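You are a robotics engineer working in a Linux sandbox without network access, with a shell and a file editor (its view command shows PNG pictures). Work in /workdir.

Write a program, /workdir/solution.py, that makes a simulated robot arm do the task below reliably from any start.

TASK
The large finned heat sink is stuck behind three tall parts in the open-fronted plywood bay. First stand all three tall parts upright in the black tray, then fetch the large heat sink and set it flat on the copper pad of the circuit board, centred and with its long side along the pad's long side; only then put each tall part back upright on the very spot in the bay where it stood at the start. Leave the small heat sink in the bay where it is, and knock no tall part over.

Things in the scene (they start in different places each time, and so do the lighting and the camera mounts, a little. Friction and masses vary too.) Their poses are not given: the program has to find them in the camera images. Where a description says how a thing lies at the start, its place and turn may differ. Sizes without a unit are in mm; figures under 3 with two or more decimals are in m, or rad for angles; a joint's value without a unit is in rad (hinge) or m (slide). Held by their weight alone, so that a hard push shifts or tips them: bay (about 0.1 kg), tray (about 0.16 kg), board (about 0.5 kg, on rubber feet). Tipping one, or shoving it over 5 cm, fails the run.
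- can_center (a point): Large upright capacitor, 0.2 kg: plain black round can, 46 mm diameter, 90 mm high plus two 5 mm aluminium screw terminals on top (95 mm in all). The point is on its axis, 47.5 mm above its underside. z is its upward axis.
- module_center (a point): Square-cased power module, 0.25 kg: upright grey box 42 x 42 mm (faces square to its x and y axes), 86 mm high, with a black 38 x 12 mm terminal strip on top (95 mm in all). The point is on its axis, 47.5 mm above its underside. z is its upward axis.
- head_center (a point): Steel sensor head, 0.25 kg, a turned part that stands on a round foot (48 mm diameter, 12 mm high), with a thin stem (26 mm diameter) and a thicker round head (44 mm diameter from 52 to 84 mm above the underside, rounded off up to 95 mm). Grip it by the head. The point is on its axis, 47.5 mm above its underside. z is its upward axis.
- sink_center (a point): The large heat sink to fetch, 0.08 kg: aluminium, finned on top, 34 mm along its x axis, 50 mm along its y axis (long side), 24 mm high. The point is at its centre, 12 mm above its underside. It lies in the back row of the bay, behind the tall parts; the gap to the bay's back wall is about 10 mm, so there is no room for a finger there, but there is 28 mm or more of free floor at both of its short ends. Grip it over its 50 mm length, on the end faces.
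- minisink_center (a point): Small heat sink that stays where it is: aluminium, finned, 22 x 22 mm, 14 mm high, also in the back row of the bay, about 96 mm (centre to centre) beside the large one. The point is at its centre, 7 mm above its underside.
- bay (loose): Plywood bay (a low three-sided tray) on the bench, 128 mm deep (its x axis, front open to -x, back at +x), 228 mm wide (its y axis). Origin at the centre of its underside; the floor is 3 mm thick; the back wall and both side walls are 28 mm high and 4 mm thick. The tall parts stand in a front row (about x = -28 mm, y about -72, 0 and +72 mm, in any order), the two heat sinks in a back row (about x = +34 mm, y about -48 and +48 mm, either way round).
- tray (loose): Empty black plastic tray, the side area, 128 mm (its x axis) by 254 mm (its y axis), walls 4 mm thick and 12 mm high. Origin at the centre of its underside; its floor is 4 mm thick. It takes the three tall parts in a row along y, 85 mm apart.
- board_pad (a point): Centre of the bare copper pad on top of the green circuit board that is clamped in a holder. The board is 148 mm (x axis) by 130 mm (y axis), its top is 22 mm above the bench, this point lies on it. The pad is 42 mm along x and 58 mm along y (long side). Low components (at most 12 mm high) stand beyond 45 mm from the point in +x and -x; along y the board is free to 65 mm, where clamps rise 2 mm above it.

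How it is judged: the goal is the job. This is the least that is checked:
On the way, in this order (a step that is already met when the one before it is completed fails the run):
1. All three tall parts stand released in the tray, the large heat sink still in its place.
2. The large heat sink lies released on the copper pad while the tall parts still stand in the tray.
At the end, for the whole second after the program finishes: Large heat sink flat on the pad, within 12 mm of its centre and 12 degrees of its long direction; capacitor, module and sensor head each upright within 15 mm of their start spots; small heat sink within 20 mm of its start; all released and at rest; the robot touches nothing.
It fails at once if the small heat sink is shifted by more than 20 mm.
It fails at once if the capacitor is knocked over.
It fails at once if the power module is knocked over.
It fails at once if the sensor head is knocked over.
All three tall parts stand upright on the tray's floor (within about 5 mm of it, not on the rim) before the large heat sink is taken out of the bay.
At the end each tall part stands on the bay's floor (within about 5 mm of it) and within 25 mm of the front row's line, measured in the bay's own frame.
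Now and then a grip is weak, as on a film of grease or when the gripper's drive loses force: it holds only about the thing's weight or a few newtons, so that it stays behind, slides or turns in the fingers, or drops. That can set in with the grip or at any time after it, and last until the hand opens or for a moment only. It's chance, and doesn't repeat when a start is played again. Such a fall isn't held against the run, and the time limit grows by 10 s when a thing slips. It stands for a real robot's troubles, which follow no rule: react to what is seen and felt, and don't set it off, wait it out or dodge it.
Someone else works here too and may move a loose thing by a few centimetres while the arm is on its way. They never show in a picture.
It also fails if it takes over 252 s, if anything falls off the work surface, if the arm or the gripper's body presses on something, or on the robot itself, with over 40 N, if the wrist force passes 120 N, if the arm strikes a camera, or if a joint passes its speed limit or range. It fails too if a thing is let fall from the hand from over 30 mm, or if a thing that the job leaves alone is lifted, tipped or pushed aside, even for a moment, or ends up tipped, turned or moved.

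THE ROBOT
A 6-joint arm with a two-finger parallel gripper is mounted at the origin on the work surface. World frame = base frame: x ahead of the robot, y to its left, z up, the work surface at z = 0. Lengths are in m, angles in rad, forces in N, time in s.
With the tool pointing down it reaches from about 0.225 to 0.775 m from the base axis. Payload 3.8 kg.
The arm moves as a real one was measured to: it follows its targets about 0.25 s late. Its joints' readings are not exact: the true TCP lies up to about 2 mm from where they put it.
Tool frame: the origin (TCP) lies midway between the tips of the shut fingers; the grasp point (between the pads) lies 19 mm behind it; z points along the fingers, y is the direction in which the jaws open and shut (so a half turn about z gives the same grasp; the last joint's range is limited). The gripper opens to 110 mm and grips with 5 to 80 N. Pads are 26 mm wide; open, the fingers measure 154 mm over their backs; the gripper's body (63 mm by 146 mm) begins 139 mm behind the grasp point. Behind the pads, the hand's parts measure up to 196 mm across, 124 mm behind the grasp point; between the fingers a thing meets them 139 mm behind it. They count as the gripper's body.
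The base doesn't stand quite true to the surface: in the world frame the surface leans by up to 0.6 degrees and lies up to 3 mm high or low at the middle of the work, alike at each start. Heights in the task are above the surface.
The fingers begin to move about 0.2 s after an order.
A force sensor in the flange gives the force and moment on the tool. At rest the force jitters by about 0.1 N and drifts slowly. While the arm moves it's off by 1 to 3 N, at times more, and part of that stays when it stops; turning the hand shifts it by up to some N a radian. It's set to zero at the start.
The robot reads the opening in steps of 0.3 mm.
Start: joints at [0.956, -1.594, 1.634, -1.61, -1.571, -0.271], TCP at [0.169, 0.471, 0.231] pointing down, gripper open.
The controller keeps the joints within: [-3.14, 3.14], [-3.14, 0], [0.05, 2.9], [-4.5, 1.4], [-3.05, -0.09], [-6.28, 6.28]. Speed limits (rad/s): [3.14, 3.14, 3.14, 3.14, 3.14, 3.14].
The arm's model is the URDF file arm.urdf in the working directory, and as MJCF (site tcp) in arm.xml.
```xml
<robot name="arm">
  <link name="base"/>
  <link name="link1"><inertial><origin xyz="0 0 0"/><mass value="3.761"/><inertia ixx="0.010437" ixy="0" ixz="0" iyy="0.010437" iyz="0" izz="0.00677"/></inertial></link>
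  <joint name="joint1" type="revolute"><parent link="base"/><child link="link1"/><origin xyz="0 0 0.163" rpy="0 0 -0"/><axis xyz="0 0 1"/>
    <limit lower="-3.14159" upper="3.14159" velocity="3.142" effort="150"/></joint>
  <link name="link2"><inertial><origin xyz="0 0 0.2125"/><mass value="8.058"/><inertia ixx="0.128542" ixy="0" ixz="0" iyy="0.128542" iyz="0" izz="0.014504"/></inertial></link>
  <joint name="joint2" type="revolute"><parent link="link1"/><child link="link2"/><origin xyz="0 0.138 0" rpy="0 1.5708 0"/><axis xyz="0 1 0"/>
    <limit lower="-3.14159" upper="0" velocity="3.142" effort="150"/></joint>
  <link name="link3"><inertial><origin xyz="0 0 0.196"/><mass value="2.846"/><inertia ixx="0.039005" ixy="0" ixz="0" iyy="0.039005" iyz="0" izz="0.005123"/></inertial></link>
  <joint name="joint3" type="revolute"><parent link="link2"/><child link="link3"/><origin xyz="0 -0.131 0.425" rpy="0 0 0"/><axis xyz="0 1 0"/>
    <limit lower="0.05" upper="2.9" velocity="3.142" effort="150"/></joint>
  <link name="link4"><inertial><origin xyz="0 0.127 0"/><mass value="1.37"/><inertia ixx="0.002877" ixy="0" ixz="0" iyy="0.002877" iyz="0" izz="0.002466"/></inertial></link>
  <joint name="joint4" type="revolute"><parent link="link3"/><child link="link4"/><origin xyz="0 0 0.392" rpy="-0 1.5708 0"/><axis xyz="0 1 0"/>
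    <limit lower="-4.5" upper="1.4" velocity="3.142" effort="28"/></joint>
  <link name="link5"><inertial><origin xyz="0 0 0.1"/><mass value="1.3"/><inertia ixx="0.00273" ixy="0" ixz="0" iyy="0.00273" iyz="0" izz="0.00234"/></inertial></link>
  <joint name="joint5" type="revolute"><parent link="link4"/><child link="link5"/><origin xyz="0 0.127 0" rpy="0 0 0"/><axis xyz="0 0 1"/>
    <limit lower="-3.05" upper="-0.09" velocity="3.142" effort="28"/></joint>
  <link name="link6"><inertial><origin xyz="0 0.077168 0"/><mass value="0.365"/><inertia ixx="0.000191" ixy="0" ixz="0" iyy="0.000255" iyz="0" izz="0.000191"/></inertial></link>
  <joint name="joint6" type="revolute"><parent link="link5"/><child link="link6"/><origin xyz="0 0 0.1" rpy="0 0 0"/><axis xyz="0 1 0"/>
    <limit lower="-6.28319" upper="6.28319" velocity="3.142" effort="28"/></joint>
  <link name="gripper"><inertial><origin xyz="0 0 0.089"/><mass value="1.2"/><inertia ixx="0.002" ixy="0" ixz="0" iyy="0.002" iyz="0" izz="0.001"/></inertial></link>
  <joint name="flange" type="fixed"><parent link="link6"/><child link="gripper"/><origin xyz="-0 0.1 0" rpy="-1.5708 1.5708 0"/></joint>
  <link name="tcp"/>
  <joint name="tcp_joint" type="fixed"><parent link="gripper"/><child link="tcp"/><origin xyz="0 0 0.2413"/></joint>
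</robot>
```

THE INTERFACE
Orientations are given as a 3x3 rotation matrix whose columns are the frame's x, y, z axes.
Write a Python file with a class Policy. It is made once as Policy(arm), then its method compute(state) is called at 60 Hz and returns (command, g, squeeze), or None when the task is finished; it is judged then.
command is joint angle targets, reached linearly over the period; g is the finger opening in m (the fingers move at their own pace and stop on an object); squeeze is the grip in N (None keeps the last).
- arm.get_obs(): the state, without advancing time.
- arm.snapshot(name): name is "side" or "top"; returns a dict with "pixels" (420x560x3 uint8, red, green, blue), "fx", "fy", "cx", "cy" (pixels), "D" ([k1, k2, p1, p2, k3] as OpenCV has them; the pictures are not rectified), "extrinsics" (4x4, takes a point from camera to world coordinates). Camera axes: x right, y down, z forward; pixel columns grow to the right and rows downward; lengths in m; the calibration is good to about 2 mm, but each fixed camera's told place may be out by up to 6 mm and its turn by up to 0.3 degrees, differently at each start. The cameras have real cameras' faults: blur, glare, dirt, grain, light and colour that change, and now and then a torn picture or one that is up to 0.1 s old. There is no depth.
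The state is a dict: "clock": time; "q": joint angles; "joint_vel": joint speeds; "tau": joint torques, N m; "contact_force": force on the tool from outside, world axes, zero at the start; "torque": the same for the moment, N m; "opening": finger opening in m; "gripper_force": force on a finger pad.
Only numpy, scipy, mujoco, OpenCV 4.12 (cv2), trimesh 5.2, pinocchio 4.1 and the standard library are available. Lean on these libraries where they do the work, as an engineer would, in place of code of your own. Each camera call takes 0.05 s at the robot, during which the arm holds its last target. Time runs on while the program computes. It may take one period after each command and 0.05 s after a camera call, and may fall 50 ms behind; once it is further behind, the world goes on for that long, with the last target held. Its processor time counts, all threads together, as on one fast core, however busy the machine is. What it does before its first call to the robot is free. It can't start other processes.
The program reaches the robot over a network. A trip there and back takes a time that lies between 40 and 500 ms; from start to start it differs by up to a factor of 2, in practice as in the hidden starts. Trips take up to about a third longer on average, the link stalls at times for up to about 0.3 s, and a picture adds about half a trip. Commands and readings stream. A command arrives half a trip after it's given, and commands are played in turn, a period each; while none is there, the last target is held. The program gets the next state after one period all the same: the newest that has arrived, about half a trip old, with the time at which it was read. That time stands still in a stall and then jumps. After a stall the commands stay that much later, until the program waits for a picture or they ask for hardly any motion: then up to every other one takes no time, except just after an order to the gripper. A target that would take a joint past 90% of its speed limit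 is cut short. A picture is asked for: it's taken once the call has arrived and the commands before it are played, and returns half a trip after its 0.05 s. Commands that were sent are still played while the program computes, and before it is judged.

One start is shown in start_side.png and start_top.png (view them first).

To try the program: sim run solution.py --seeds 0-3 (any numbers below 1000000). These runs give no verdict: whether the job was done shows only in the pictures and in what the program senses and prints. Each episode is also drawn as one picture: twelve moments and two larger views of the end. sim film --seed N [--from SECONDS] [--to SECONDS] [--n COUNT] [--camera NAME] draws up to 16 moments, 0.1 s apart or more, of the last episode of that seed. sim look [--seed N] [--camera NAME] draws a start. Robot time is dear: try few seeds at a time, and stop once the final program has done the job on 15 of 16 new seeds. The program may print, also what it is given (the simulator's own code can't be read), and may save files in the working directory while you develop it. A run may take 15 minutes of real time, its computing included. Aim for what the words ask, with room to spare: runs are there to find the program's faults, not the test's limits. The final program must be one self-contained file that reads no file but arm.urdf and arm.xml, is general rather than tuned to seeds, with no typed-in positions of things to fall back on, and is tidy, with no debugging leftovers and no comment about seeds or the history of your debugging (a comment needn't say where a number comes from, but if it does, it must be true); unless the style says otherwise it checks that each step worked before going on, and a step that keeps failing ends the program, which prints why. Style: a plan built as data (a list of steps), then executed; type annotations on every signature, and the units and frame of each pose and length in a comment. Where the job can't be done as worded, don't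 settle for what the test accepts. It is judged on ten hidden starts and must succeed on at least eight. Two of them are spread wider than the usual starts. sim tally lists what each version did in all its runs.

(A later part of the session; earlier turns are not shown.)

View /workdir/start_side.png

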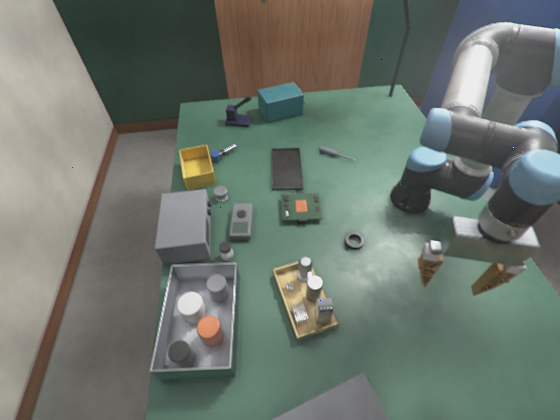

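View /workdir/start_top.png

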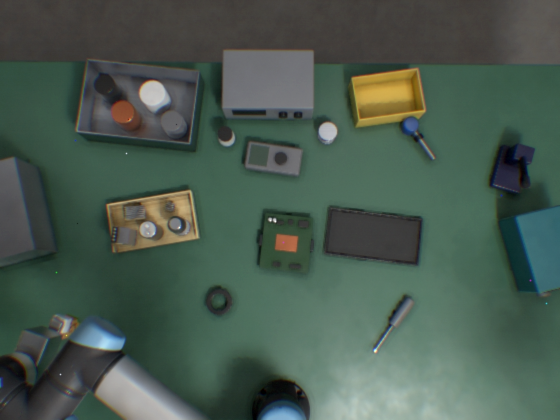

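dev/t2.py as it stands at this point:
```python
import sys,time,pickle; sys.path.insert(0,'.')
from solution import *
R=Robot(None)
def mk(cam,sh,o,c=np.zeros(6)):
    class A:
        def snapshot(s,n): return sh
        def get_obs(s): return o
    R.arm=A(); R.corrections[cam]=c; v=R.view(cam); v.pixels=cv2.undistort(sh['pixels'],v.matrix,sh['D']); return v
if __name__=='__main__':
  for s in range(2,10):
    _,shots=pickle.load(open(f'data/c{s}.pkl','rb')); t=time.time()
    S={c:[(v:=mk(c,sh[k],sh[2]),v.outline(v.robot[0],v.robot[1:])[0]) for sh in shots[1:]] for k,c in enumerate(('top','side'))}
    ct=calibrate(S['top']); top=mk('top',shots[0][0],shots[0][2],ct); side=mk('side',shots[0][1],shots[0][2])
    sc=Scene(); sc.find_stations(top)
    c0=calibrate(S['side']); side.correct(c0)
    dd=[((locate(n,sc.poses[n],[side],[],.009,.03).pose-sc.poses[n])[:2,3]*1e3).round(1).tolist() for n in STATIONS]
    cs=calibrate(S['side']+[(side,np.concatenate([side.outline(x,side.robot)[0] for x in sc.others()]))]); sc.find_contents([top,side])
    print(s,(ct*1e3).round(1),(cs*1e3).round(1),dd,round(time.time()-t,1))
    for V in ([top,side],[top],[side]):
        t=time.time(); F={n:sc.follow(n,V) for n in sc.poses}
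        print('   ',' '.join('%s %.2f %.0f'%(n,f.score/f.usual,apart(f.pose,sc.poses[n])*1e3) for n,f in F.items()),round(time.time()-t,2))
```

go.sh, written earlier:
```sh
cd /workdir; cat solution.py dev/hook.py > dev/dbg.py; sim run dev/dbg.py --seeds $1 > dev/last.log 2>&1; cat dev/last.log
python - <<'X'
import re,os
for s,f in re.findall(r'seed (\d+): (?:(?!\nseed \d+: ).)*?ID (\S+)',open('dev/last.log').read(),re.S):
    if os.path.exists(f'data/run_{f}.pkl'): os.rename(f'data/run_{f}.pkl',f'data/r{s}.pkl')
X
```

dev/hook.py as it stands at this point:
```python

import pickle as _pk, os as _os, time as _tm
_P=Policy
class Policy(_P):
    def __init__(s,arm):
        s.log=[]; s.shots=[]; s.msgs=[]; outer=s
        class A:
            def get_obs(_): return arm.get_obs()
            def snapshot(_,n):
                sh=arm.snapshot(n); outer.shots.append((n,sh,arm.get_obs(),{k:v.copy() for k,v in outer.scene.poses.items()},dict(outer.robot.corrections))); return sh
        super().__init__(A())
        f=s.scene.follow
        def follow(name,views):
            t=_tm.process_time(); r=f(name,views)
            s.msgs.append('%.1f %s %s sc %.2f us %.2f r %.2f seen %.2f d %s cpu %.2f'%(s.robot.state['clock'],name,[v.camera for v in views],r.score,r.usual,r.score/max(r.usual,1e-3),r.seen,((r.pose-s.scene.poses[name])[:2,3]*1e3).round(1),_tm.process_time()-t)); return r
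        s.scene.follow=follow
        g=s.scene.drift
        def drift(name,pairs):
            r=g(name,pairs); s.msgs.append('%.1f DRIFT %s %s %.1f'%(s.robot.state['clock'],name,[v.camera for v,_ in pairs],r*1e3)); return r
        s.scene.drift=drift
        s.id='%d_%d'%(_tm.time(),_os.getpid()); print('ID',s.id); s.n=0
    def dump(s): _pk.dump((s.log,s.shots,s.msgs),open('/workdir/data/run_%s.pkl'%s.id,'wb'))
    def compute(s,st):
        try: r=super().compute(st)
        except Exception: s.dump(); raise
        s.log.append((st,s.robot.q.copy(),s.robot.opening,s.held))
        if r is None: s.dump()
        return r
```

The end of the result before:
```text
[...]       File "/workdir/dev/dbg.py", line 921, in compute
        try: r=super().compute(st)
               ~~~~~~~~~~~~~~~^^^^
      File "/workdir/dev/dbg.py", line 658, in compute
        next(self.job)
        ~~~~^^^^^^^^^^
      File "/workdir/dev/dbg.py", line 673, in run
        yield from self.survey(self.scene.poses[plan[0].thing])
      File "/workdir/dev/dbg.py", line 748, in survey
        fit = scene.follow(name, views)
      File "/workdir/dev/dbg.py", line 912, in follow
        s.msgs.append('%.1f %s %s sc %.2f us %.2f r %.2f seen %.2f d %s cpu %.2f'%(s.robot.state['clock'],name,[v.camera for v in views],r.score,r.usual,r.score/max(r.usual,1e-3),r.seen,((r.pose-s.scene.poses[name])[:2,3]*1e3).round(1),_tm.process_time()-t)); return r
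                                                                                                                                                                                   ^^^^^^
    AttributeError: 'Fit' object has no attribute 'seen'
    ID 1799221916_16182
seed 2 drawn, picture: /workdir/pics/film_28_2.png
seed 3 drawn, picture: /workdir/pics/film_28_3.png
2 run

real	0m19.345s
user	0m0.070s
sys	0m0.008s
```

```bash
cd /workdir; sed -i 's/seen %.2f d/edges %.2f d/; s/r.score\/max(r.usual,1e-3),r.seen/r.edges\/max(r.usual,1e-3),r.edges/' dev/hook.py; time bash dev/go.sh 2-3
```

```text
seed 2: ran (184.12 s, 2.7 s of it while the program computed)
  peaks (forces smoothed over 0.04 s; joint_speed as a share of its limit): {'wrist_N': 49.04, 'joint_speed': 0.56}; upsets: ['tray was moved 19 mm at 9.1 s']
  printed:
    ID 1799221940_18109
    [ 35.7 s] landed True 0.4
    [ 41.1 s] module is on the tray, seen 3.4 mm from its spot
    [ 61.0 s] landed True 0.6
    [ 66.1 s] can is on the tray, seen 2.0 mm from its spot
    [ 84.3 s] landed True 0.9
    [ 89.3 s] head is on the tray, seen 1.0 mm from its spot
    [106.2 s] landed True 0.1
    [111.6 s] sink is on the board, seen 4.9 mm from its spot
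    [128.7 s] landed True 0.1
    [133.7 s] head is on the bay, seen 0.3 mm from its spot
    [153.9 s] landed True 0.1
    [159.0 s] can is on the bay, seen 1.6 mm from its spot
    [178.1 s] landed True 0.1
    [182.2 s] module is on the bay, seen 2.5 mm from its spot
    [182.2 s] done
seed 3: ran (175.3 s, 2.59 s of it while the program computed)
  peaks (forces smoothed over 0.04 s; joint_speed as a share of its limit): {'wrist_N': 22.29, 'joint_speed': 0.56}; upsets: ['tray was moved 25 mm at 4.9 s']
  printed:
    ID 1799221940_18110
    [ 28.2 s] landed True 0.1
    [ 33.0 s] module is on the tray, seen 4.3 mm from its spot
    [ 49.5 s] landed True 0.1
    [ 53.4 s] head is on the tray, seen 3.6 mm from its spot
    [ 70.9 s] landed True 0.2
    [ 75.2 s] can is on the tray, seen 2.1 mm from its spot
    [ 85.6 s] sink: it slipped out of the fingers
    [106.7 s] landed True 0.9
    [111.3 s] sink is on the board, seen 2.5 mm from its spot
    [129.1 s] landed True 0.7
    [133.3 s] can is on the bay, seen 2.7 mm from its spot
    [150.0 s] landed True 0.6
    [153.8 s] head is on the bay, seen 2.7 mm from its spot
    [170.0 s] landed True 0.4
    [173.6 s] module is on the bay, seen 2.5 mm from its spot
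    [173.6 s] done
seed 2 drawn, picture: /workdir/pics/film_30_2.png
seed 3 drawn, picture: /workdir/pics/film_30_3.png
2 run

real	3m26.865s
user	0m0.056s
sys	0m0.015s
```

View /workdir/pics/film_30_2.png

```bash
cd /workdir; cat > dev/lg.py <<'E'
from t2 import *
s=sys.argv[1]; log,shots,msgs=pickle.load(open(f'data/r{s}.pkl','rb'))
if len(sys.argv)==2: print('\n'.join(msgs))
else:
    a,b,k=map(float,sys.argv[2:5])
    for st,q,g,h in [l for l in log if a<=l[0]['clock']<=b][::int(k)]:
        print('%.2f'%st['clock'],(R.forward(q)[:3,3]*1e3).round(1),(R.forward(st['q'])[:3,3]*1e3).round(1),'F',st['contact_force'].round(1),'T',st['torque'].round(2),'g %.1f/%.1f gf %.1f'%(g*1e3,st['opening']*1e3,st['gripper_force']),h)
E
python dev/lg.py 2; python dev/lg.py 2 13 42 15; python dev/lg.py 3 80 87 10
```

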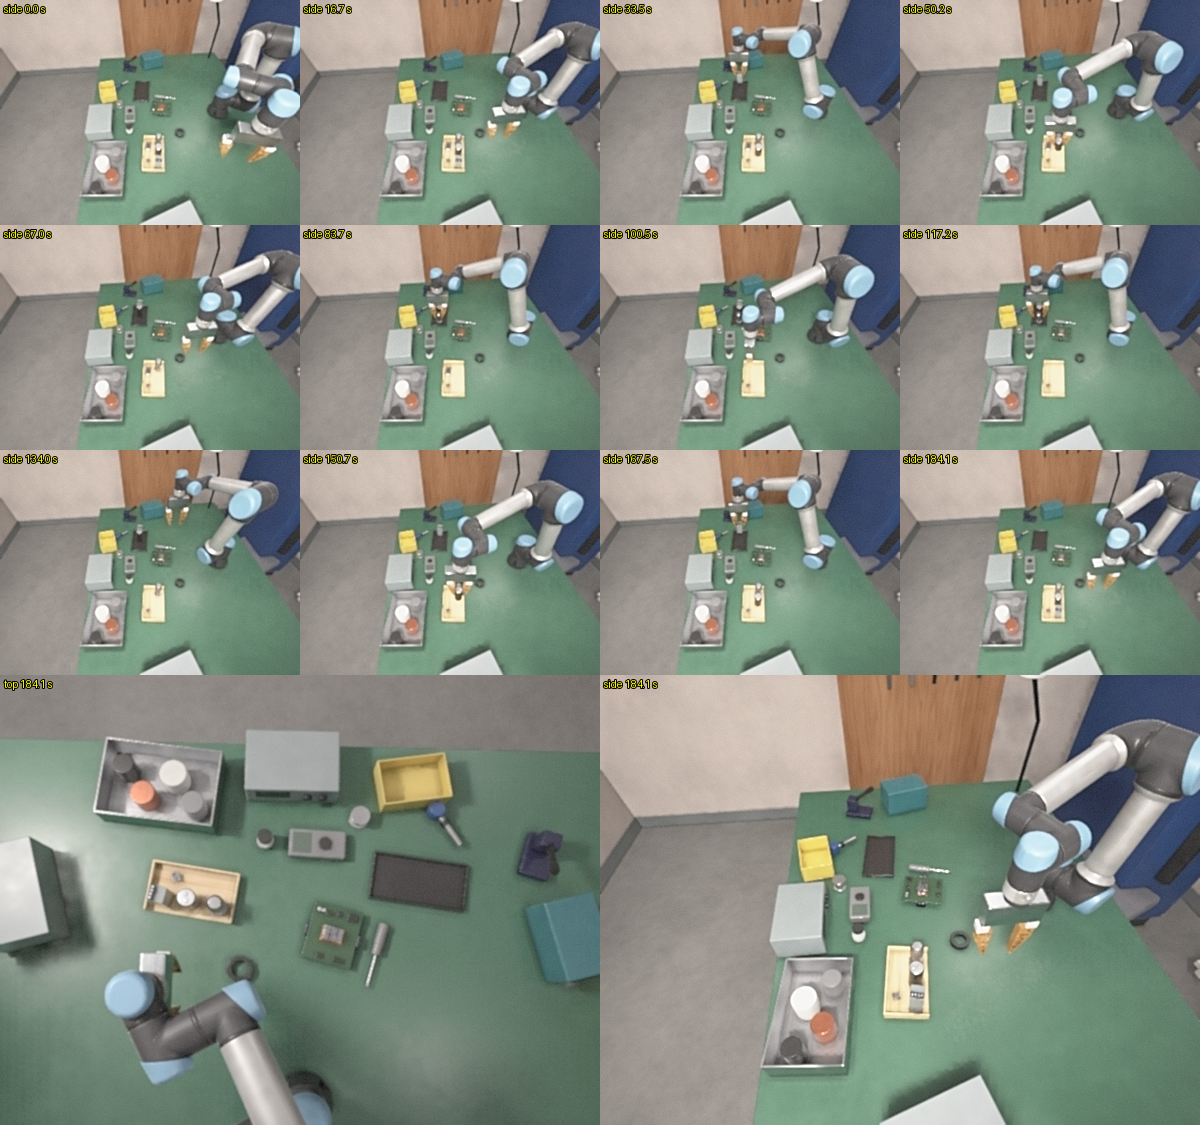

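```text
15.1 bay ['top', 'side'] sc 0.64 us 0.19 r 3.43 edges 0.64 d [0. 0.] cpu 0.04
15.1 tray ['top', 'side'] sc 0.70 us 0.26 r 2.68 edges 0.70 d [16.5 -9.5] cpu 0.33
15.1 board ['top', 'side'] sc 0.54 us 0.28 r 1.96 edges 0.54 d [-0.5  0. ] cpu 0.02
15.1 can ['top', 'side'] sc 0.59 us 0.34 r 1.78 edges 0.60 d [0. 0.] cpu 0.02
15.1 module ['top', 'side'] sc 0.55 us 0.31 r 1.76 edges 0.55 d [ 0.  -0.5] cpu 0.02
15.1 head ['top', 'side'] sc 0.60 us 0.35 r 1.71 edges 0.60 d [ 0.  -0.5] cpu 0.03
15.1 sink ['top', 'side'] sc 0.57 us 0.30 r 1.90 edges 0.57 d [0. 0.] cpu 0.02
16.4 tray ['top', 'side'] sc 0.69 us 0.24 r 2.90 edges 0.69 d [0.  0.5] cpu 0.02
16.4 can ['top', 'side'] sc 0.59 us 0.33 r 1.79 edges 0.60 d [0. 0.] cpu 0.02
16.4 module ['top', 'side'] sc 0.56 us 0.31 r 1.77 edges 0.56 d [0. 0.] cpu 0.03
16.4 head ['top', 'side'] sc 0.60 us 0.35 r 1.72 edges 0.60 d [-0.5  0. ] cpu 0.03
16.4 sink ['top', 'side'] sc 0.57 us 0.30 r 1.90 edges 0.57 d [0. 0.] cpu 0.02
18.4 DRIFT bay ['side'] 0.0
18.4 DRIFT module ['side'] 0.0
30.6 DRIFT tray ['side', 'top'] 0.0
41.1 bay ['top', 'side'] sc 0.65 us 0.18 r 3.54 edges 0.65 d [-0.5  0. ] cpu 0.05
41.1 tray ['top', 'side'] sc 0.71 us 0.27 r 2.62 edges 0.71 d [0. 0.] cpu 0.03
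41.1 board ['top', 'side'] sc 0.55 us 0.28 r 1.97 edges 0.55 d [0. 0.] cpu 0.03
41.1 can ['top', 'side'] sc 0.57 us 0.30 r 1.92 edges 0.57 d [0.  0.5] cpu 0.03
41.1 module ['top', 'side'] sc 0.61 us 0.36 r 1.72 edges 0.62 d [2. 2.] cpu 0.04
41.1 head ['top', 'side'] sc 0.59 us 0.36 r 1.67 edges 0.60 d [0.  0.5] cpu 0.03
41.1 sink ['top', 'side'] sc 0.58 us 0.30 r 1.89 edges 0.58 d [0. 0.] cpu 0.03
43.0 DRIFT bay ['side'] 3.0
43.0 DRIFT can ['side'] 0.0
54.5 DRIFT tray ['top'] 0.0
57.3 DRIFT tray ['side', 'top'] 0.0
66.1 bay ['top', 'side'] sc 0.65 us 0.17 r 3.70 edges 0.65 d [0. 0.] cpu 0.04
66.1 tray ['top', 'side'] sc 0.70 us 0.27 r 2.55 edges 0.70 d [0. 0.] cpu 0.02
66.1 board ['top', 'side'] sc 0.54 us 0.28 r 1.91 edges 0.54 d [ 1.5 -0.5] cpu 0.02
66.1 can ['top', 'side'] sc 0.67 us 0.38 r 1.81 edges 0.69 d [2. 0.] cpu 0.02
66.1 module ['top', 'side'] sc 0.59 us 0.38 r 1.62 edges 0.61 d [-0.5  2.5] cpu 0.02
66.1 head ['top', 'side'] sc 0.60 us 0.33 r 1.82 edges 0.59 d [0.5 1. ] cpu 0.03
66.1 sink ['top', 'side'] sc 0.57 us 0.28 r 2.04 edges 0.57 d [ 0.  -0.5] cpu 0.02
68.0 DRIFT bay ['side'] 0.0
68.0 DRIFT head ['side'] 0.0
77.8 DRIFT tray ['top'] 0.0
80.6 DRIFT tray ['side', 'top'] 0.0
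89.3 bay ['top', 'side'] sc 0.63 us 0.16 r 4.02 edges 0.63 d [0. 0.] cpu 0.03
89.3 tray ['top', 'side'] sc 0.69 us 0.28 r 2.46 edges 0.69 d [0.5 0. ] cpu 0.02
89.3 board ['top', 'side'] sc 0.54 us 0.27 r 1.97 edges 0.54 d [-1.  0.] cpu 0.02
89.3 can ['top', 'side'] sc 0.67 us 0.40 r 1.70 edges 0.68 d [ 0.5 -0.5] cpu 0.01
89.3 module ['top', 'side'] sc 0.57 us 0.37 r 1.61 edges 0.59 d [0.5 1. ] cpu 0.02
89.3 head ['top', 'side'] sc 0.65 us 0.39 r 1.66 edges 0.65 d [1.5 0. ] cpu 0.02
89.3 sink ['top', 'side'] sc 0.57 us 0.25 r 2.23 edges 0.57 d [-0.5  0.5] cpu 0.02
92.2 DRIFT bay ['side'] 0.0
92.2 DRIFT sink ['side'] 0.0
102.7 DRIFT board ['side', 'top'] 0.0
111.6 bay ['top', 'side'] sc 0.63 us 0.16 r 3.93 edges 0.63 d [0. 0.] cpu 0.05
111.6 tray ['top', 'side'] sc 0.68 us 0.28 r 2.42 edges 0.68 d [-0.5  0. ] cpu 0.03
111.6 board ['top', 'side'] sc 0.51 us 0.29 r 1.80 edges 0.51 d [-1.   0.5] cpu 0.03
111.6 can ['top', 'side'] sc 0.67 us 0.39 r 1.75 edges 0.69 d [-0.5 -0.5] cpu 0.02
111.6 module ['top', 'side'] sc 0.58 us 0.37 r 1.62 edges 0.59 d [ 0.  -1.5] cpu 0.04
111.6 head ['top', 'side'] sc 0.65 us 0.40 r 1.63 edges 0.65 d [ 0.  -0.5] cpu 0.04
111.6 sink ['top', 'side'] sc 0.67 us 0.32 r 2.11 edges 0.67 d [2.5 4. ] cpu 0.15
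113.9 DRIFT tray ['side'] 0.0
113.9 DRIFT head ['side'] 0.0
124.8 DRIFT bay ['side', 'top'] 0.0
133.7 bay ['top', 'side'] sc 0.65 us 0.17 r 3.82 edges 0.65 d [0.5 0. ] cpu 0.04
133.7 tray ['top', 'side'] sc 0.71 us 0.28 r 2.52 edges 0.71 d [0. 0.] cpu 0.02
133.7 board ['top', 'side'] sc 0.53 us 0.31 r 1.73 edges 0.53 d [-1.   0.5] cpu 0.02
133.7 can ['top', 'side'] sc 0.68 us 0.39 r 1.79 edges 0.70 d [0. 1.] cpu 0.02
133.7 module ['top', 'side'] sc 0.60 us 0.38 r 1.61 edges 0.62 d [0.  1.5] cpu 0.03
133.7 head ['top', 'side'] sc 0.61 us 0.31 r 1.97 edges 0.61 d [0.5 0. ] cpu 0.03
133.7 sink ['top', 'side'] sc 0.68 us 0.33 r 2.05 edges 0.68 d [ 0.  -0.5] cpu 0.02
135.9 DRIFT tray ['side'] 0.0
135.9 DRIFT can ['side'] 0.0
147.2 DRIFT bay ['top'] 0.0
150.1 DRIFT bay ['side', 'top'] 3.0
159.0 bay ['top', 'side'] sc 0.66 us 0.18 r 3.56 edges 0.66 d [ 0.  -0.5] cpu 0.04
159.0 tray ['top', 'side'] sc 0.71 us 0.27 r 2.59 edges 0.71 d [0. 0.] cpu 0.03
159.0 board ['top', 'side'] sc 0.54 us 0.30 r 1.80 edges 0.54 d [ 2. -1.] cpu 0.03
159.0 can ['top', 'side'] sc 0.59 us 0.28 r 2.09 edges 0.59 d [ 1.5 -1. ] cpu 0.02
159.0 module ['top', 'side'] sc 0.61 us 0.37 r 1.69 edges 0.62 d [-0.5 -3.5] cpu 0.03
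159.0 head ['top', 'side'] sc 0.61 us 0.35 r 1.76 edges 0.61 d [-0.5 -0.5] cpu 0.02
159.0 sink ['top', 'side'] sc 0.68 us 0.33 r 2.05 edges 0.68 d [ 0.  -0.5] cpu 0.02
161.1 DRIFT tray ['side'] 0.0
161.1 DRIFT module ['side'] 0.0
173.0 DRIFT bay ['side', 'top'] 3.0
182.2 bay ['top', 'side'] sc 0.65 us 0.18 r 3.63 edges 0.65 d [0.  0.5] cpu 0.03
182.2 tray ['top', 'side'] sc 0.70 us 0.25 r 2.77 edges 0.70 d [ 0.5 -0.5] cpu 0.02
182.2 board ['top', 'side'] sc 0.52 us 0.28 r 1.83 edges 0.52 d [-1.5  1. ] cpu 0.02
182.2 can ['top', 'side'] sc 0.61 us 0.33 r 1.84 edges 0.61 d [0.5 0. ] cpu 0.02
182.2 module ['top', 'side'] sc 0.55 us 0.31 r 1.75 edges 0.55 d [ 0.5 -2. ] cpu 0.03
182.2 head ['top', 'side'] sc 0.60 us 0.34 r 1.79 edges 0.60 d [0. 0.] cpu 0.02
182.2 sink ['top', 'side'] sc 0.66 us 0.31 r 2.12 edges 0.66 d [0.  0.5] cpu 0.02
13.01 [358.1 113.8 160. ] [438.1 -70.2 160.3] F [-2.2 -0.9 -0.3] T [0.12 1.54 0.04] g 70.0/70.0 gf 0.0 None
13.25 [327.1 187.7 160. ] [408.4   2.6 159.7] F [-1.5  1.1  1. ] T [-0.07  1.31  0.04] g 70.0/70.0 gf 0.0 None
13.51 [296.5 260.7 160. ] [376.3  78.1 159.5] F [-0.2 -0.7  0.8] T [-0.21  1.    0.03] g 70.0/70.0 gf 0.0 None
13.76 [280.5 298.8 160. ] [345.2 150.5 159.9] F [-0.9 -2.2 -0.7] T [-0.25  0.67  0.  ] g 70.0/70.0 gf 0.0 None
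16.65 [280.4 300.1 160. ] [280. 300. 160.] F [0.2 0.6 0. ] T [-0.01  0.   -0.02] g 74.0/70.0 gf 0.0 None
16.79 [313.1 309.9 155.7] [280. 300. 160.] F [ 0.4  0.6 -0.1] T [-0.01  0.    0.  ] g 74.0/70.0 gf 0.0 None
17.15 [393.7 334.  145.2] [280. 300. 160.] F [ 0.2  0.8 -0.1] T [-0.01  0.   -0.02] g 74.0/70.0 gf 0.0 None
17.38 [474.6 358.3 134.6] [283.  301.  159.6] F [-1.2  1.1  0.3] T [-0.05  0.16 -0.01] g 74.0/73.8 gf 0.0 None
17.66 [509.6 368.7 130.1] [326.4 314.3 155.1] F [-2.3 -0.8  0.5] T [-0.05  0.14 -0.01] g 74.0/74.2 gf 0.0 None
18.55 [510.1 368.9 130. ] [508.1 368.3 130.3] F [ 0.1  0.7 -0.8] T [ 0.01 -0.05 -0.01] g 74.0/74.2 gf 0.0 None
18.79 [510.1 368.9 128.8] [509.9 368.8 130.1] F [0.  0.3 0.2] T [ 0. -0.  0.] g 74.0/74.2 gf 0.0 None
18.97 [510.1 368.9 116.5] [510.1 368.9 130. ] F [ 0.1  0.5 -0.1] T [-0.01 -0.   -0.01] g 74.0/74.2 gf 0.0 None
19.30 [510.1 368.9 108.1] [510.1 368.9 129.7] F [0.1 0.3 0.1] T [ 0.01 -0.01 -0.01] g 74.0/74.2 gf 0.0 None
19.55 [510.1 368.9 108. ] [510.2 368.9 127.6] F [0.1 0.3 0.1] T [-0.01 -0.01  0.  ] g 74.0/74.2 gf 0.0 None
19.74 [510.1 368.9 108. ] [510.2 369.  120.2] F [-0.1  0.3  0.1] T [-0.  0. -0.] g 74.0/74.2 gf 0.0 None
20.01 [510.1 368.9 108. ] [510.1 368.9 110.4] F [-0.  -0.4 -0.3] T [ 0. -0. -0.] g 74.0/74.2 gf 0.0 None
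20.30 [510.1 368.9 107. ] [510.1 368.9 108.3] F [-0.1  0.  -0. ] T [-0.   -0.    0.01] g 74.0/74.2 gf 0.0 None
20.51 [510.1 368.9  96.8] [510.1 368.9 108.1] F [-0.1  0.2 -0.2] T [-0.01 -0.01 -0.01] g 74.0/74.2 gf 0.0 None
20.81 [510.1 368.9  84.3] [510.2 368.9 107.7] F [-0.2  0.2  0. ] T [-0.   -0.01 -0.  ] g 74.0/74.2 gf 0.0 None
21.05 [510.1 368.9  71.8] [510.2 368.9 102.1] F [0.1 0.9 0.9] T [-0.   -0.01 -0.01] g 74.0/74.2 gf 0.0 None
21.32 [510.1 368.9  59.3] [510.2 368.9  90.2] F [-0.2  1.1  0.5] T [-0.01  0.   -0.01] g 74.0/74.2 gf 0.0 None
21.57 [510.1 368.9  50.4] [510.2 368.9  78.1] F [-0.2 -0.4 -0.1] T [0. 0. 0.] g 74.0/74.2 gf 0.0 None
21.77 [510.1 368.9  49.9] [510.2 368.9  67.8] F [-0.2 -0.3  0.4] T [ 0.   -0.01 -0.01] g 74.0/74.2 gf 0.0 None
22.03 [510.1 368.9  49.9] [510.1 368.9  55.9] F [ 0.5 -0.3  0.3] T [ 0.   -0.01 -0.01] g 74.0/74.2 gf 0.0 None
22.27 [510.1 368.9  49.9] [510.1 368.9  51. ] F [ 0.  -0.   0.7] T [-0.01  0.    0.  ] g 74.0/74.2 gf 0.0 None
22.55 [510.1 368.9  49.9] [510.1 368.9  50.1] F [ 0.2 -0.2  0. ] T [ 0.   -0.01 -0.  ] g 59.3/74.2 gf 0.0 None
22.79 [510.1 368.9  49.9] [510.1 368.9  50. ] F [-0.  -0.3  0.3] T [-0.01 -0.   -0.  ] g 44.7/74.2 gf 0.0 None
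23.06 [510.1 368.9  49.9] [510.1 368.9  49.9] F [-0.  -0.2  0.3] T [-0.01 -0.   -0.  ] g 30.0/66.4 gf 0.0 None
23.28 [510.1 368.9  49.9] [510.1 368.9  49.9] F [-0.  -0.2  0.4] T [-0.    0.    0.01] g 30.0/56.2 gf 0.0 None
23.56 [510.1 368.9  49.9] [510.1 368.9  50. ] F [-0.3 -0.3  0.6] T [-0.05  0.14 -0.  ] g 30.0/41.1 gf 21.9 None
23.79 [510.1 368.9  50. ] [510.1 368.9  50. ] F [-0.4  0.   0.7] T [-0.05  0.12  0.01] g 30.0/41.1 gf 21.9 module
24.05 [510.1 368.9  55.9] [510.1 368.9  49.9] F [-0.3 -0.2  0.6] T [-0.04  0.12 -0.  ] g 30.0/41.1 gf 21.9 module
24.32 [510.1 368.9  77.4] [510.1 368.9  49.9] F [-0.2 -0.2 -0.2] T [-0.    0.04  0.01] g 30.0/41.1 gf 21.9 module
24.57 [510.1 368.9 102.3] [509.9 368.7  52.4] F [ 0.4 -0.4 -3.1] T [-0.01  0.    0.  ] g 30.0/41.1 gf 21.9 module
24.78 [510.1 368.9 119.7] [509.9 368.8  62.1] F [ 0.5  0.5 -3.8] T [-0.01 -0.01 -0.  ] g 30.0/41.1 gf 21.9 module
25.02 [510.1 368.9 122. ] [510.  368.8  82.2] F [ 0.1  1.2 -4.3] T [-0.01 -0.01 -0.  ] g 30.0/41.1 gf 21.9 module
25.29 [510.1 368.9 122. ] [510.2 368.9 106.5] F [ 0.1  0.5 -3.8] T [-0.02 -0.01 -0.01] g 30.0/41.1 gf 21.9 module
25.54 [510.1 368.9 122.5] [510.1 368.9 118.5] F [-0.2 -0.1 -2.6] T [-0.01 -0.    0.01] g 30.0/41.1 gf 21.9 module
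25.82 [510.2 368.2 140.4] [510.  368.8 121.3] F [ 0.2  0.2 -3.4] T [-0.01 -0.02 -0.  ] g 30.0/41.1 gf 21.9 module
26.04 [511.4 348.2 174.2] [509.9 368.8 121.7] F [ 0.2  0.1 -3.2] T [-0.01 -0.01 -0.01] g 30.0/41.1 gf 21.9 module
26.29 [514.8 293.6 182. ] [509.9 368.7 127.4] F [-0.3  0.1 -4.9] T [ 0.02 -0.01 -0.01] g 30.0/41.1 gf 21.9 module
26.57 [518.7 231.3 182. ] [510.7 360.5 156.1] F [ 0.1  0.2 -3.5] T [ 0.18  0.01 -0.  ] g 30.0/41.1 gf 21.9 module
26.80 [522.6 168.9 182. ] [512.7 333.7 175.4] F [-0.2  0.4 -1.8] T [ 0.06  0.01 -0.01] g 30.0/41.1 gf 21.9 module
27.06 [526.5 106.5 182. ] [515.5 290.7 180.9] F [ 0.2  2.5 -3.1] T [ 0.07  0.   -0.  ] g 30.0/41.1 gf 21.9 module
27.32 [530.4  44.1 182. ] [519.7 229.8 181.8] F [ 1.1  1.3 -3.9] T [ 0.   -0.01 -0.01] g 30.0/41.1 gf 21.9 module
27.56 [534.3 -18.2 182. ] [523.6 170.  181.8] F [-0.1 -0.6 -3.7] T [-0.02 -0.01 -0.01] g 30.0/41.1 gf 21.9 module
27.80 [538.2 -80.6 182. ] [527.3 109.9 181.8] F [ 1.5 -1.4 -3.5] T [-0.02 -0.01 -0.01] g 30.0/41.1 gf 21.9 module
28.06 [ 542.1 -143.   182. ] [531.3  45.6 181.7] F [-0.4 -1.4 -3.3] T [-0.01 -0.01 -0.01] g 30.0/41.1 gf 21.9 module
28.31 [ 546.  -205.4  182. ] [535.2 -16.6 181.8] F [-0.6  0.  -3. ] T [-0.02 -0.02 -0.01] g 30.0/41.1 gf 21.9 module
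28.57 [ 549.9 -267.7  182. ] [539.2 -80.9 181.8] F [ 0.8  0.4 -3.3] T [-0.02 -0.01 -0.01] g 30.0/41.1 gf 21.9 module
28.77 [ 553.7 -329.8  182. ] [ 542.5 -132.9  181.8] F [ 0.5  1.6 -3.3] T [-0.02  0.   -0.01] g 30.0/41.1 gf 21.9 module
29.03 [ 556.6 -375.6  182. ] [ 546.5 -197.2  181.9] F [ 0.4 -0.2 -3.3] T [-0.04 -0.01 -0.01] g 30.0/41.1 gf 21.9 module
29.32 [ 557.3 -385.8  182. ] [ 550.9 -267.9  182. ] F [ 0.8  0.3 -4.5] T [-0.03 -0.01 -0.02] g 30.0/41.1 gf 21.9 module
30.63 [ 557.3 -385.8  181.3] [ 557.2 -385.6  181.6] F [-0.2  0.6 -3.1] T [-0.03  0.   -0.01] g 30.0/41.1 gf 21.9 module
31.04 [ 557.3 -385.8  171.6] [ 557.1 -385.7  181.6] F [-0.   0.6 -3.1] T [-0.03 -0.01 -0.01] g 30.0/41.1 gf 21.9 module
31.28 [ 557.3 -385.8  159.1] [ 557.2 -385.6  181.5] F [ 0.2  0.5 -3.2] T [-0.03 -0.   -0.  ] g 30.0/41.1 gf 21.9 module
31.57 [ 557.3 -385.8  146.6] [ 557.1 -385.7  176.1] F [-0.2 -0.  -3. ] T [-0.03 -0.   -0.02] g 30.0/41.1 gf 21.9 module
31.82 [ 557.3 -385.8  134.1] [ 557.2 -385.6  165.4] F [ 1.  -0.2 -2.7] T [-0.03 -0.01 -0.01] g 30.0/41.1 gf 21.9 module
32.03 [ 557.3 -385.8  121.6] [ 557.2 -385.7  154.8] F [-0.3  0.9 -2.9] T [-0.02 -0.01 -0.01] g 30.0/41.1 gf 21.9 module
32.29 [ 557.3 -385.8  109.1] [ 557.2 -385.7  141.9] F [ 0.8  0.3 -2.8] T [-0.03 -0.01 -0.01] g 30.0/41.1 gf 21.9 module
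32.52 [ 557.3 -385.8   96.6] [ 557.2 -385.7  130.6] F [-0.1  0.6 -2.4] T [-0.03 -0.   -0.  ] g 30.0/41.1 gf 21.9 module
32.79 [ 557.3 -385.8   84.1] [ 557.2 -385.7  117. ] F [ 0.8  0.2 -3. ] T [-0.02 -0.01  0.  ] g 30.0/41.1 gf 21.9 module
33.06 [ 557.3 -385.8   71.6] [ 557.2 -385.6  104.9] F [ 0.1  0.1 -2.8] T [-0.02 -0.    0.  ] g 30.0/41.1 gf 21.9 module
33.31 [ 557.3 -385.8   59.1] [ 557.2 -385.7   92.7] F [ 0.2  0.4 -3.8] T [-0.03 -0.01  0.  ] g 30.0/41.1 gf 21.9 module
33.57 [ 557.3 -385.8   52.7] [ 557.2 -385.6   79.9] F [-0.3  0.4 -3.1] T [-0.02 -0.   -0.01] g 30.0/41.1 gf 21.9 module
33.81 [ 557.3 -385.8   52.6] [ 557.2 -385.7   67.8] F [ 0.1  0.4 -2.9] T [-0.02 -0.   -0.01] g 30.0/41.1 gf 21.9 module
34.06 [ 557.3 -385.8   52.6] [ 557.1 -385.6   56.8] F [ 0.9  0.3 -2.6] T [-0.02  0.   -0.01] g 30.0/41.1 gf 21.9 module
34.31 [ 557.3 -385.8   52.5] [ 557.1 -385.6   53. ] F [ 0.4  0.4 -3.1] T [-0.03 -0.01 -0.01] g 30.0/41.1 gf 21.9 module
34.47 [ 557.3 -385.8   51. ] [ 557.1 -385.6   52.5] F [ 0.5  0.4 -3. ] T [-0.02 -0.01 -0.01] g 30.0/41.1 gf 21.9 module
34.81 [ 557.3 -385.8   49.5] [ 557.1 -385.6   52.2] F [ 0.4  0.1 -3. ] T [-0.03 -0.01 -0.01] g 30.0/41.1 gf 21.9 module
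35.00 [ 557.3 -385.8   48. ] [ 557.1 -385.7   51.9] F [-0.3  0.3 -2.7] T [-0.03 -0.01  0.01] g 30.0/41.1 gf 21.9 module
35.30 [ 557.3 -385.8   46.5] [ 557.1 -385.6   50.3] F [ 0.1  0.5 -3.1] T [-0.03 -0.02 -0.01] g 30.0/41.1 gf 21.9 module
35.57 [ 557.3 -385.8   45. ] [ 557.1 -385.6   48.8] F [-0.2  0.5 -2.6] T [ 0.02  0.02 -0.01] g 30.0/41.1 gf 21.9 module
35.80 [ 557.3 -385.8   49. ] [ 557.4 -385.9   48.4] F [-2.1  3.3 10.4] T [ 0.93  0.94 -0.02] g 44.7/41.1 gf 21.9 None
36.06 [ 557.3 -385.8   49. ] [ 557.7 -386.2   48. ] F [-5.  6. 23.] T [ 1.78  1.85 -0.02] g 69.1/41.1 gf 21.9 None
36.27 [ 557.3 -385.8   49. ] [ 557.6 -386.    48.5] F [0.4 1.1 4.1] T [ 0.18 -0.14 -0.01] g 74.0/41.1 gf 21.9 None
36.55 [ 557.3 -385.8   49. ] [ 557.3 -385.8   48.9] F [0.1 0.3 0.1] T [-0.01 -0.   -0.  ] g 74.0/52.3 gf 0.0 None
36.82 [ 557.3 -385.8   49.4] [ 557.3 -385.8   49. ] F [0.  0.3 0. ] T [-0.02  0.   -0.  ] g 74.0/73.2 gf 0.0 None
37.05 [ 557.3 -385.8   71.8] [ 557.3 -385.8   49. ] F [0.  0.4 0.2] T [-0.02 -0.   -0.01] g 74.0/74.2 gf 0.0 None
37.31 [ 557.3 -385.8  111.4] [ 557.3 -385.8   49. ] F [0.2 0.4 0. ] T [-0.02  0.01 -0.01] g 74.0/74.2 gf 0.0 None
37.57 [ 557.3 -385.8  129.9] [ 557.1 -385.7   56.7] F [-0.  -0.4 -0.7] T [-0.02  0.01 -0.  ] g 74.0/74.2 gf 0.0 None
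37.82 [ 555.9 -382.5  130.1] [ 557.4 -386.    87. ] F [ 1.3  0.3 -0.6] T [-0.02 -0.01  0.01] g 74.0/74.2 gf 0.0 None
38.07 [ 530.3 -319.3  131.9] [ 557.6 -386.   116.2] F [ 0.4 -0.   0.6] T [-0.01 -0.   -0.01] g 74.0/74.2 gf 0.0 None
38.32 [ 488.2 -215.6  135. ] [ 557.3 -385.8  127.3] F [-0.5  0.2  0.3] T [-0.03 -0.01 -0.01] g 74.0/74.2 gf 0.0 None
38.57 [ 445.9 -111.4  138. ] [ 551.4 -371.3  130. ] F [ 1.3 -1.4 -0.6] T [-0.31 -0.12  0.  ] g 74.0/74.2 gf 0.0 None
38.79 [403.7  -7.2 141.1] [ 528.  -310.3  133.3] F [ 0.4  0.9 -1.4] T [-0.14 -0.05 -0.  ] g 74.0/74.2 gf 0.0 None
39.05 [361.4  97.  144.1] [ 488.4 -208.7  137.4] F [-1.1 -1.9  0.9] T [-0.04 -0.02  0.  ] g 74.0/74.2 gf 0.0 None
39.32 [319.1 201.2 147.2] [444.4 -97.4 140.5] F [ 0.8 -0.1  0. ] T [-0.02 -0.01 -0.  ] g 74.0/74.2 gf 0.0 None
39.55 [285.  285.3 149.6] [4.056e+02 3.000e-01 1.425e+02] F [ 0.9  1.1 -1.5] T [-0.   -0.01 -0.01] g 74.0/74.2 gf 0.0 None
39.80 [280.  297.7 150. ] [364.  104.4 144.7] F [0.6 1.  2.8] T [-0.01 -0.   -0.01] g 74.0/74.2 gf 0.0 None
41.42 [292.  297.7 148.9] [280.  297.7 150. ] F [ 0.3  0.5 -0.3] T [-0.    0.   -0.01] g 78.0/74.2 gf 0.0 None
41.73 [364.2 297.9 142.4] [280.  297.7 150. ] F [ 0.3  0.6 -0.1] T [-0.01  0.01 -0.02] g 78.0/74.2 gf 0.0 None
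41.96 [450.7 298.1 134.6] [282.4 297.8 149.8] F [-0.4  1.2  0.1] T [-0.01  0.14 -0.02] g 78.0/78.0 gf 0.0 None
80.01 [ 522.2 -278.6   62.6] [ 522.2 -278.6   86.1] F [ 0.4 -1.7  0.4] T [-0.04 -0.01  0.02] g 62.5/62.6 gf 0.0 None
80.16 [ 522.2 -278.6   54.3] [ 522.3 -278.6   78.8] F [ 0.6 -2.4  0.4] T [-0.05 -0.    0.02] g 62.5/62.6 gf 0.0 None
80.31 [ 522.2 -278.6   45.9] [ 522.2 -278.6   71.5] F [ 0.3 -1.9 -0.7] T [-0.03 -0.    0.02] g 62.5/62.6 gf 0.0 None
80.50 [ 522.2 -278.6   37.6] [ 522.2 -278.6   62. ] F [ 1.  -1.5 -0.4] T [-0.05 -0.02  0.02] g 62.5/62.6 gf 0.0 None
80.67 [ 522.2 -278.6   29.3] [ 522.2 -278.7   53.7] F [-0.3 -1.7  0.2] T [-0.03 -0.01  0.02] g 62.5/62.6 gf 0.0 None
80.83 [ 522.2 -278.6   20.9] [ 522.2 -278.6   45.4] F [-0.3 -1.8 -0.2] T [-0.04 -0.02  0.02] g 62.5/62.6 gf 0.0 None
81.00 [ 522.2 -278.6   12.9] [ 522.2 -278.7   37.7] F [ 0.3 -1.8  0.5] T [-0.03 -0.02  0.01] g 62.5/62.6 gf 0.0 None
81.17 [ 522.2 -278.6    8.9] [ 522.2 -278.6   29.4] F [ 0.1 -2.5  0. ] T [-0.04 -0.    0.02] g 62.5/62.6 gf 0.0 None
81.34 [ 522.2 -278.6    8.7] [ 522.2 -278.6   21.2] F [ 0.5 -1.8 -0.6] T [-0.04 -0.01  0.02] g 62.5/62.6 gf 0.0 None
81.51 [ 522.2 -278.6    8.7] [ 522.2 -278.6   14. ] F [ 0.3 -2.1 -0.2] T [-0.05 -0.01  0.02] g 62.5/62.6 gf 0.0 None
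81.67 [ 522.2 -278.6    8.7] [ 522.1 -278.6   10.3] F [ 0.7 -2.  -0.5] T [-0.03 -0.02  0.01] g 62.5/62.6 gf 0.0 None
81.83 [ 522.2 -278.6    8.7] [ 522.2 -278.6    9.2] F [ 0.3 -1.8 -0.6] T [-0.04 -0.02  0.01] g 55.6/62.6 gf 0.0 None
82.00 [ 522.2 -278.6    8.7] [ 522.2 -278.5    8.8] F [ 0.4 -2.1  0.1] T [-0.03 -0.01  0.02] g 45.8/62.6 gf 0.0 None
82.17 [ 522.2 -278.6    8.7] [ 522.2 -278.6    8.7] F [ 0.5 -2.3 -0. ] T [-0.04 -0.01  0.03] g 38.0/62.3 gf 0.0 None
82.34 [ 522.2 -278.6    8.7] [ 522.2 -278.6    8.7] F [ 0.4 -2.1 -0.1] T [-0.04 -0.01  0.02] g 38.0/53.9 gf 0.0 None
82.50 [ 522.2 -278.6    8.7] [ 522.2 -278.6    8.7] F [ 0.4 -2.1 -0. ] T [-0.04 -0.02  0.02] g 38.0/48.5 gf 21.9 None
82.67 [ 522.2 -278.6    8.7] [ 522.2 -278.6    8.7] F [ 0.4 -2.2  0.1] T [-0.03  0.01  0.01] g 38.0/48.5 gf 21.9 sink
82.83 [ 522.2 -278.6   10. ] [ 522.2 -278.6    8.7] F [ 0.3 -2.2  0.1] T [-0.02 -0.02  0.02] g 38.0/48.8 gf 12.8 sink
83.01 [ 522.2 -278.6   17.9] [ 522.2 -278.6    8.7] F [ 0.2 -2.2 -0.1] T [-0.03 -0.01  0.01] g 38.0/49.4 gf 7.7 sink
83.17 [ 522.2 -278.6   32.8] [ 522.2 -278.6    8.9] F [ 0.8 -2.1 -1.1] T [-0.05 -0.01  0.02] g 38.0/49.4 gf 7.7 sink
83.31 [ 522.2 -278.6   49.5] [ 522.1 -278.5   10.7] F [ 1.  -2.1 -1.4] T [-0.05 -0.02  0.01] g 38.0/49.1 gf 7.7 sink
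83.46 [ 522.2 -278.6   65.9] [ 522.2 -278.6   16.2] F [ 1.1 -2.4 -1.4] T [-0.01 -0.02  0.01] g 38.0/48.8 gf 7.7 sink
83.64 [ 522.2 -278.6   78.3] [ 522.1 -278.5   24.4] F [ 0.7 -2.6 -2.3] T [-0.04 -0.02  0.01] g 38.0/47.5 gf 7.7 sink
83.83 [ 522.2 -278.6   82.7] [ 522.2 -278.7   39.9] F [-0.5 -3.6 -0.6] T [-0.03 -0.01  0.01] g 38.0/38.2 gf 0.0 sink
83.89 [ 522.2 -278.6   83. ] [ 522.3 -278.7   45.4] F [ 0.5 -2.1 -0.2] T [-0.03 -0.01  0.02] g 38.0/38.2 gf 0.0 sink
84.17 [ 522.2 -278.6   83. ] [ 522.4 -278.8   69.8] F [ 0.9 -1.5  0.2] T [-0.03 -0.01  0.01] g 38.0/37.9 gf 0.0 sink
84.34 [ 522.2 -278.6   83. ] [ 522.3 -278.7   78.5] F [ 0.6 -2.4 -0.4] T [-0.03 -0.    0.01] g 47.8/37.9 gf 0.0 None
84.50 [ 522.2 -278.6   83. ] [ 522.3 -278.6   81.5] F [ 0.8 -2.2 -0.1] T [-0.04 -0.01  0.02] g 62.6/37.9 gf 0.0 None
84.66 [ 522.2 -278.6   83. ] [ 522.2 -278.6   82.6] F [ 0.6 -2.  -0.4] T [-0.04 -0.    0.02] g 62.6/37.9 gf 0.0 None
84.83 [ 522.2 -278.6   83. ] [ 522.2 -278.6   82.9] F [ 0.6 -2.4 -0.3] T [-0.04 -0.01  0.02] g 62.6/47.5 gf 0.0 None
85.01 [ 522.2 -278.6   83.1] [ 522.2 -278.6   83. ] F [ 0.7 -2.  -0.3] T [-0.03 -0.01  0.02] g 62.6/61.6 gf 0.0 None
85.17 [ 522.2 -278.6   90.2] [ 522.2 -278.6   83. ] F [ 0.4 -2.2 -0.3] T [-0.04 -0.02  0.02] g 62.6/62.6 gf 0.0 None
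85.33 [ 522.2 -278.6  113.2] [ 522.2 -278.6   83. ] F [ 0.5 -2.1 -0.3] T [-0.04 -0.01  0.01] g 62.6/62.6 gf 0.0 None
85.49 [ 522.2 -278.6  128.7] [ 522.1 -278.6   83.9] F [ 0.6 -2.3 -0.7] T [-0.04 -0.02  0.01] g 62.6/62.6 gf 0.0 None
85.63 [ 522.2 -278.6  130. ] [ 522.1 -278.5   90.7] F [-0.4 -1.6  0.3] T [-0.03 -0.    0.02] g 62.6/62.6 gf 0.0 None
85.84 [ 520.1 -278.6  130.2] [ 522.4 -278.8  112.5] F [ 0.9 -1.1 -0.1] T [-0.03 -0.02  0.02] g 62.6/62.6 gf 0.0 None
86.00 [ 504.  -278.6  131.5] [ 522.4 -278.8  124. ] F [ 0.5 -1.9  0.1] T [-0.03 -0.02  0.02] g 62.6/62.6 gf 0.0 None
86.17 [ 475.1 -278.6  133.9] [ 521.9 -278.7  128.4] F [ 0.8 -1.3 -0.4] T [-0.03 -0.06  0.01] g 62.6/62.6 gf 0.0 None
86.33 [ 444.7 -278.6  136.4] [ 516.9 -278.6  129.9] F [ 1.1 -1.9 -0. ] T [-0.03 -0.14  0.01] g 62.6/62.6 gf 0.0 None
86.42 [ 414.3 -278.7  138.9] [ 509.1 -278.7  130.8] F [ 2.1 -1.5 -0.2] T [-0.03 -0.13  0.01] g 62.6/62.6 gf 0.0 None
86.66 [ 383.9 -278.7  141.4] [ 474.6 -279.1  134.2] F [-0.2 -1.5 -1.5] T [-0.04  0.13  0.02] g 62.6/62.6 gf 0.0 None
86.79 [ 353.5 -278.7  143.9] [ 458.4 -279.1  135.6] F [ 1.6 -1.8  0.6] T [-0.03 -0.07  0.01] g 62.6/62.6 gf 0.0 None
```

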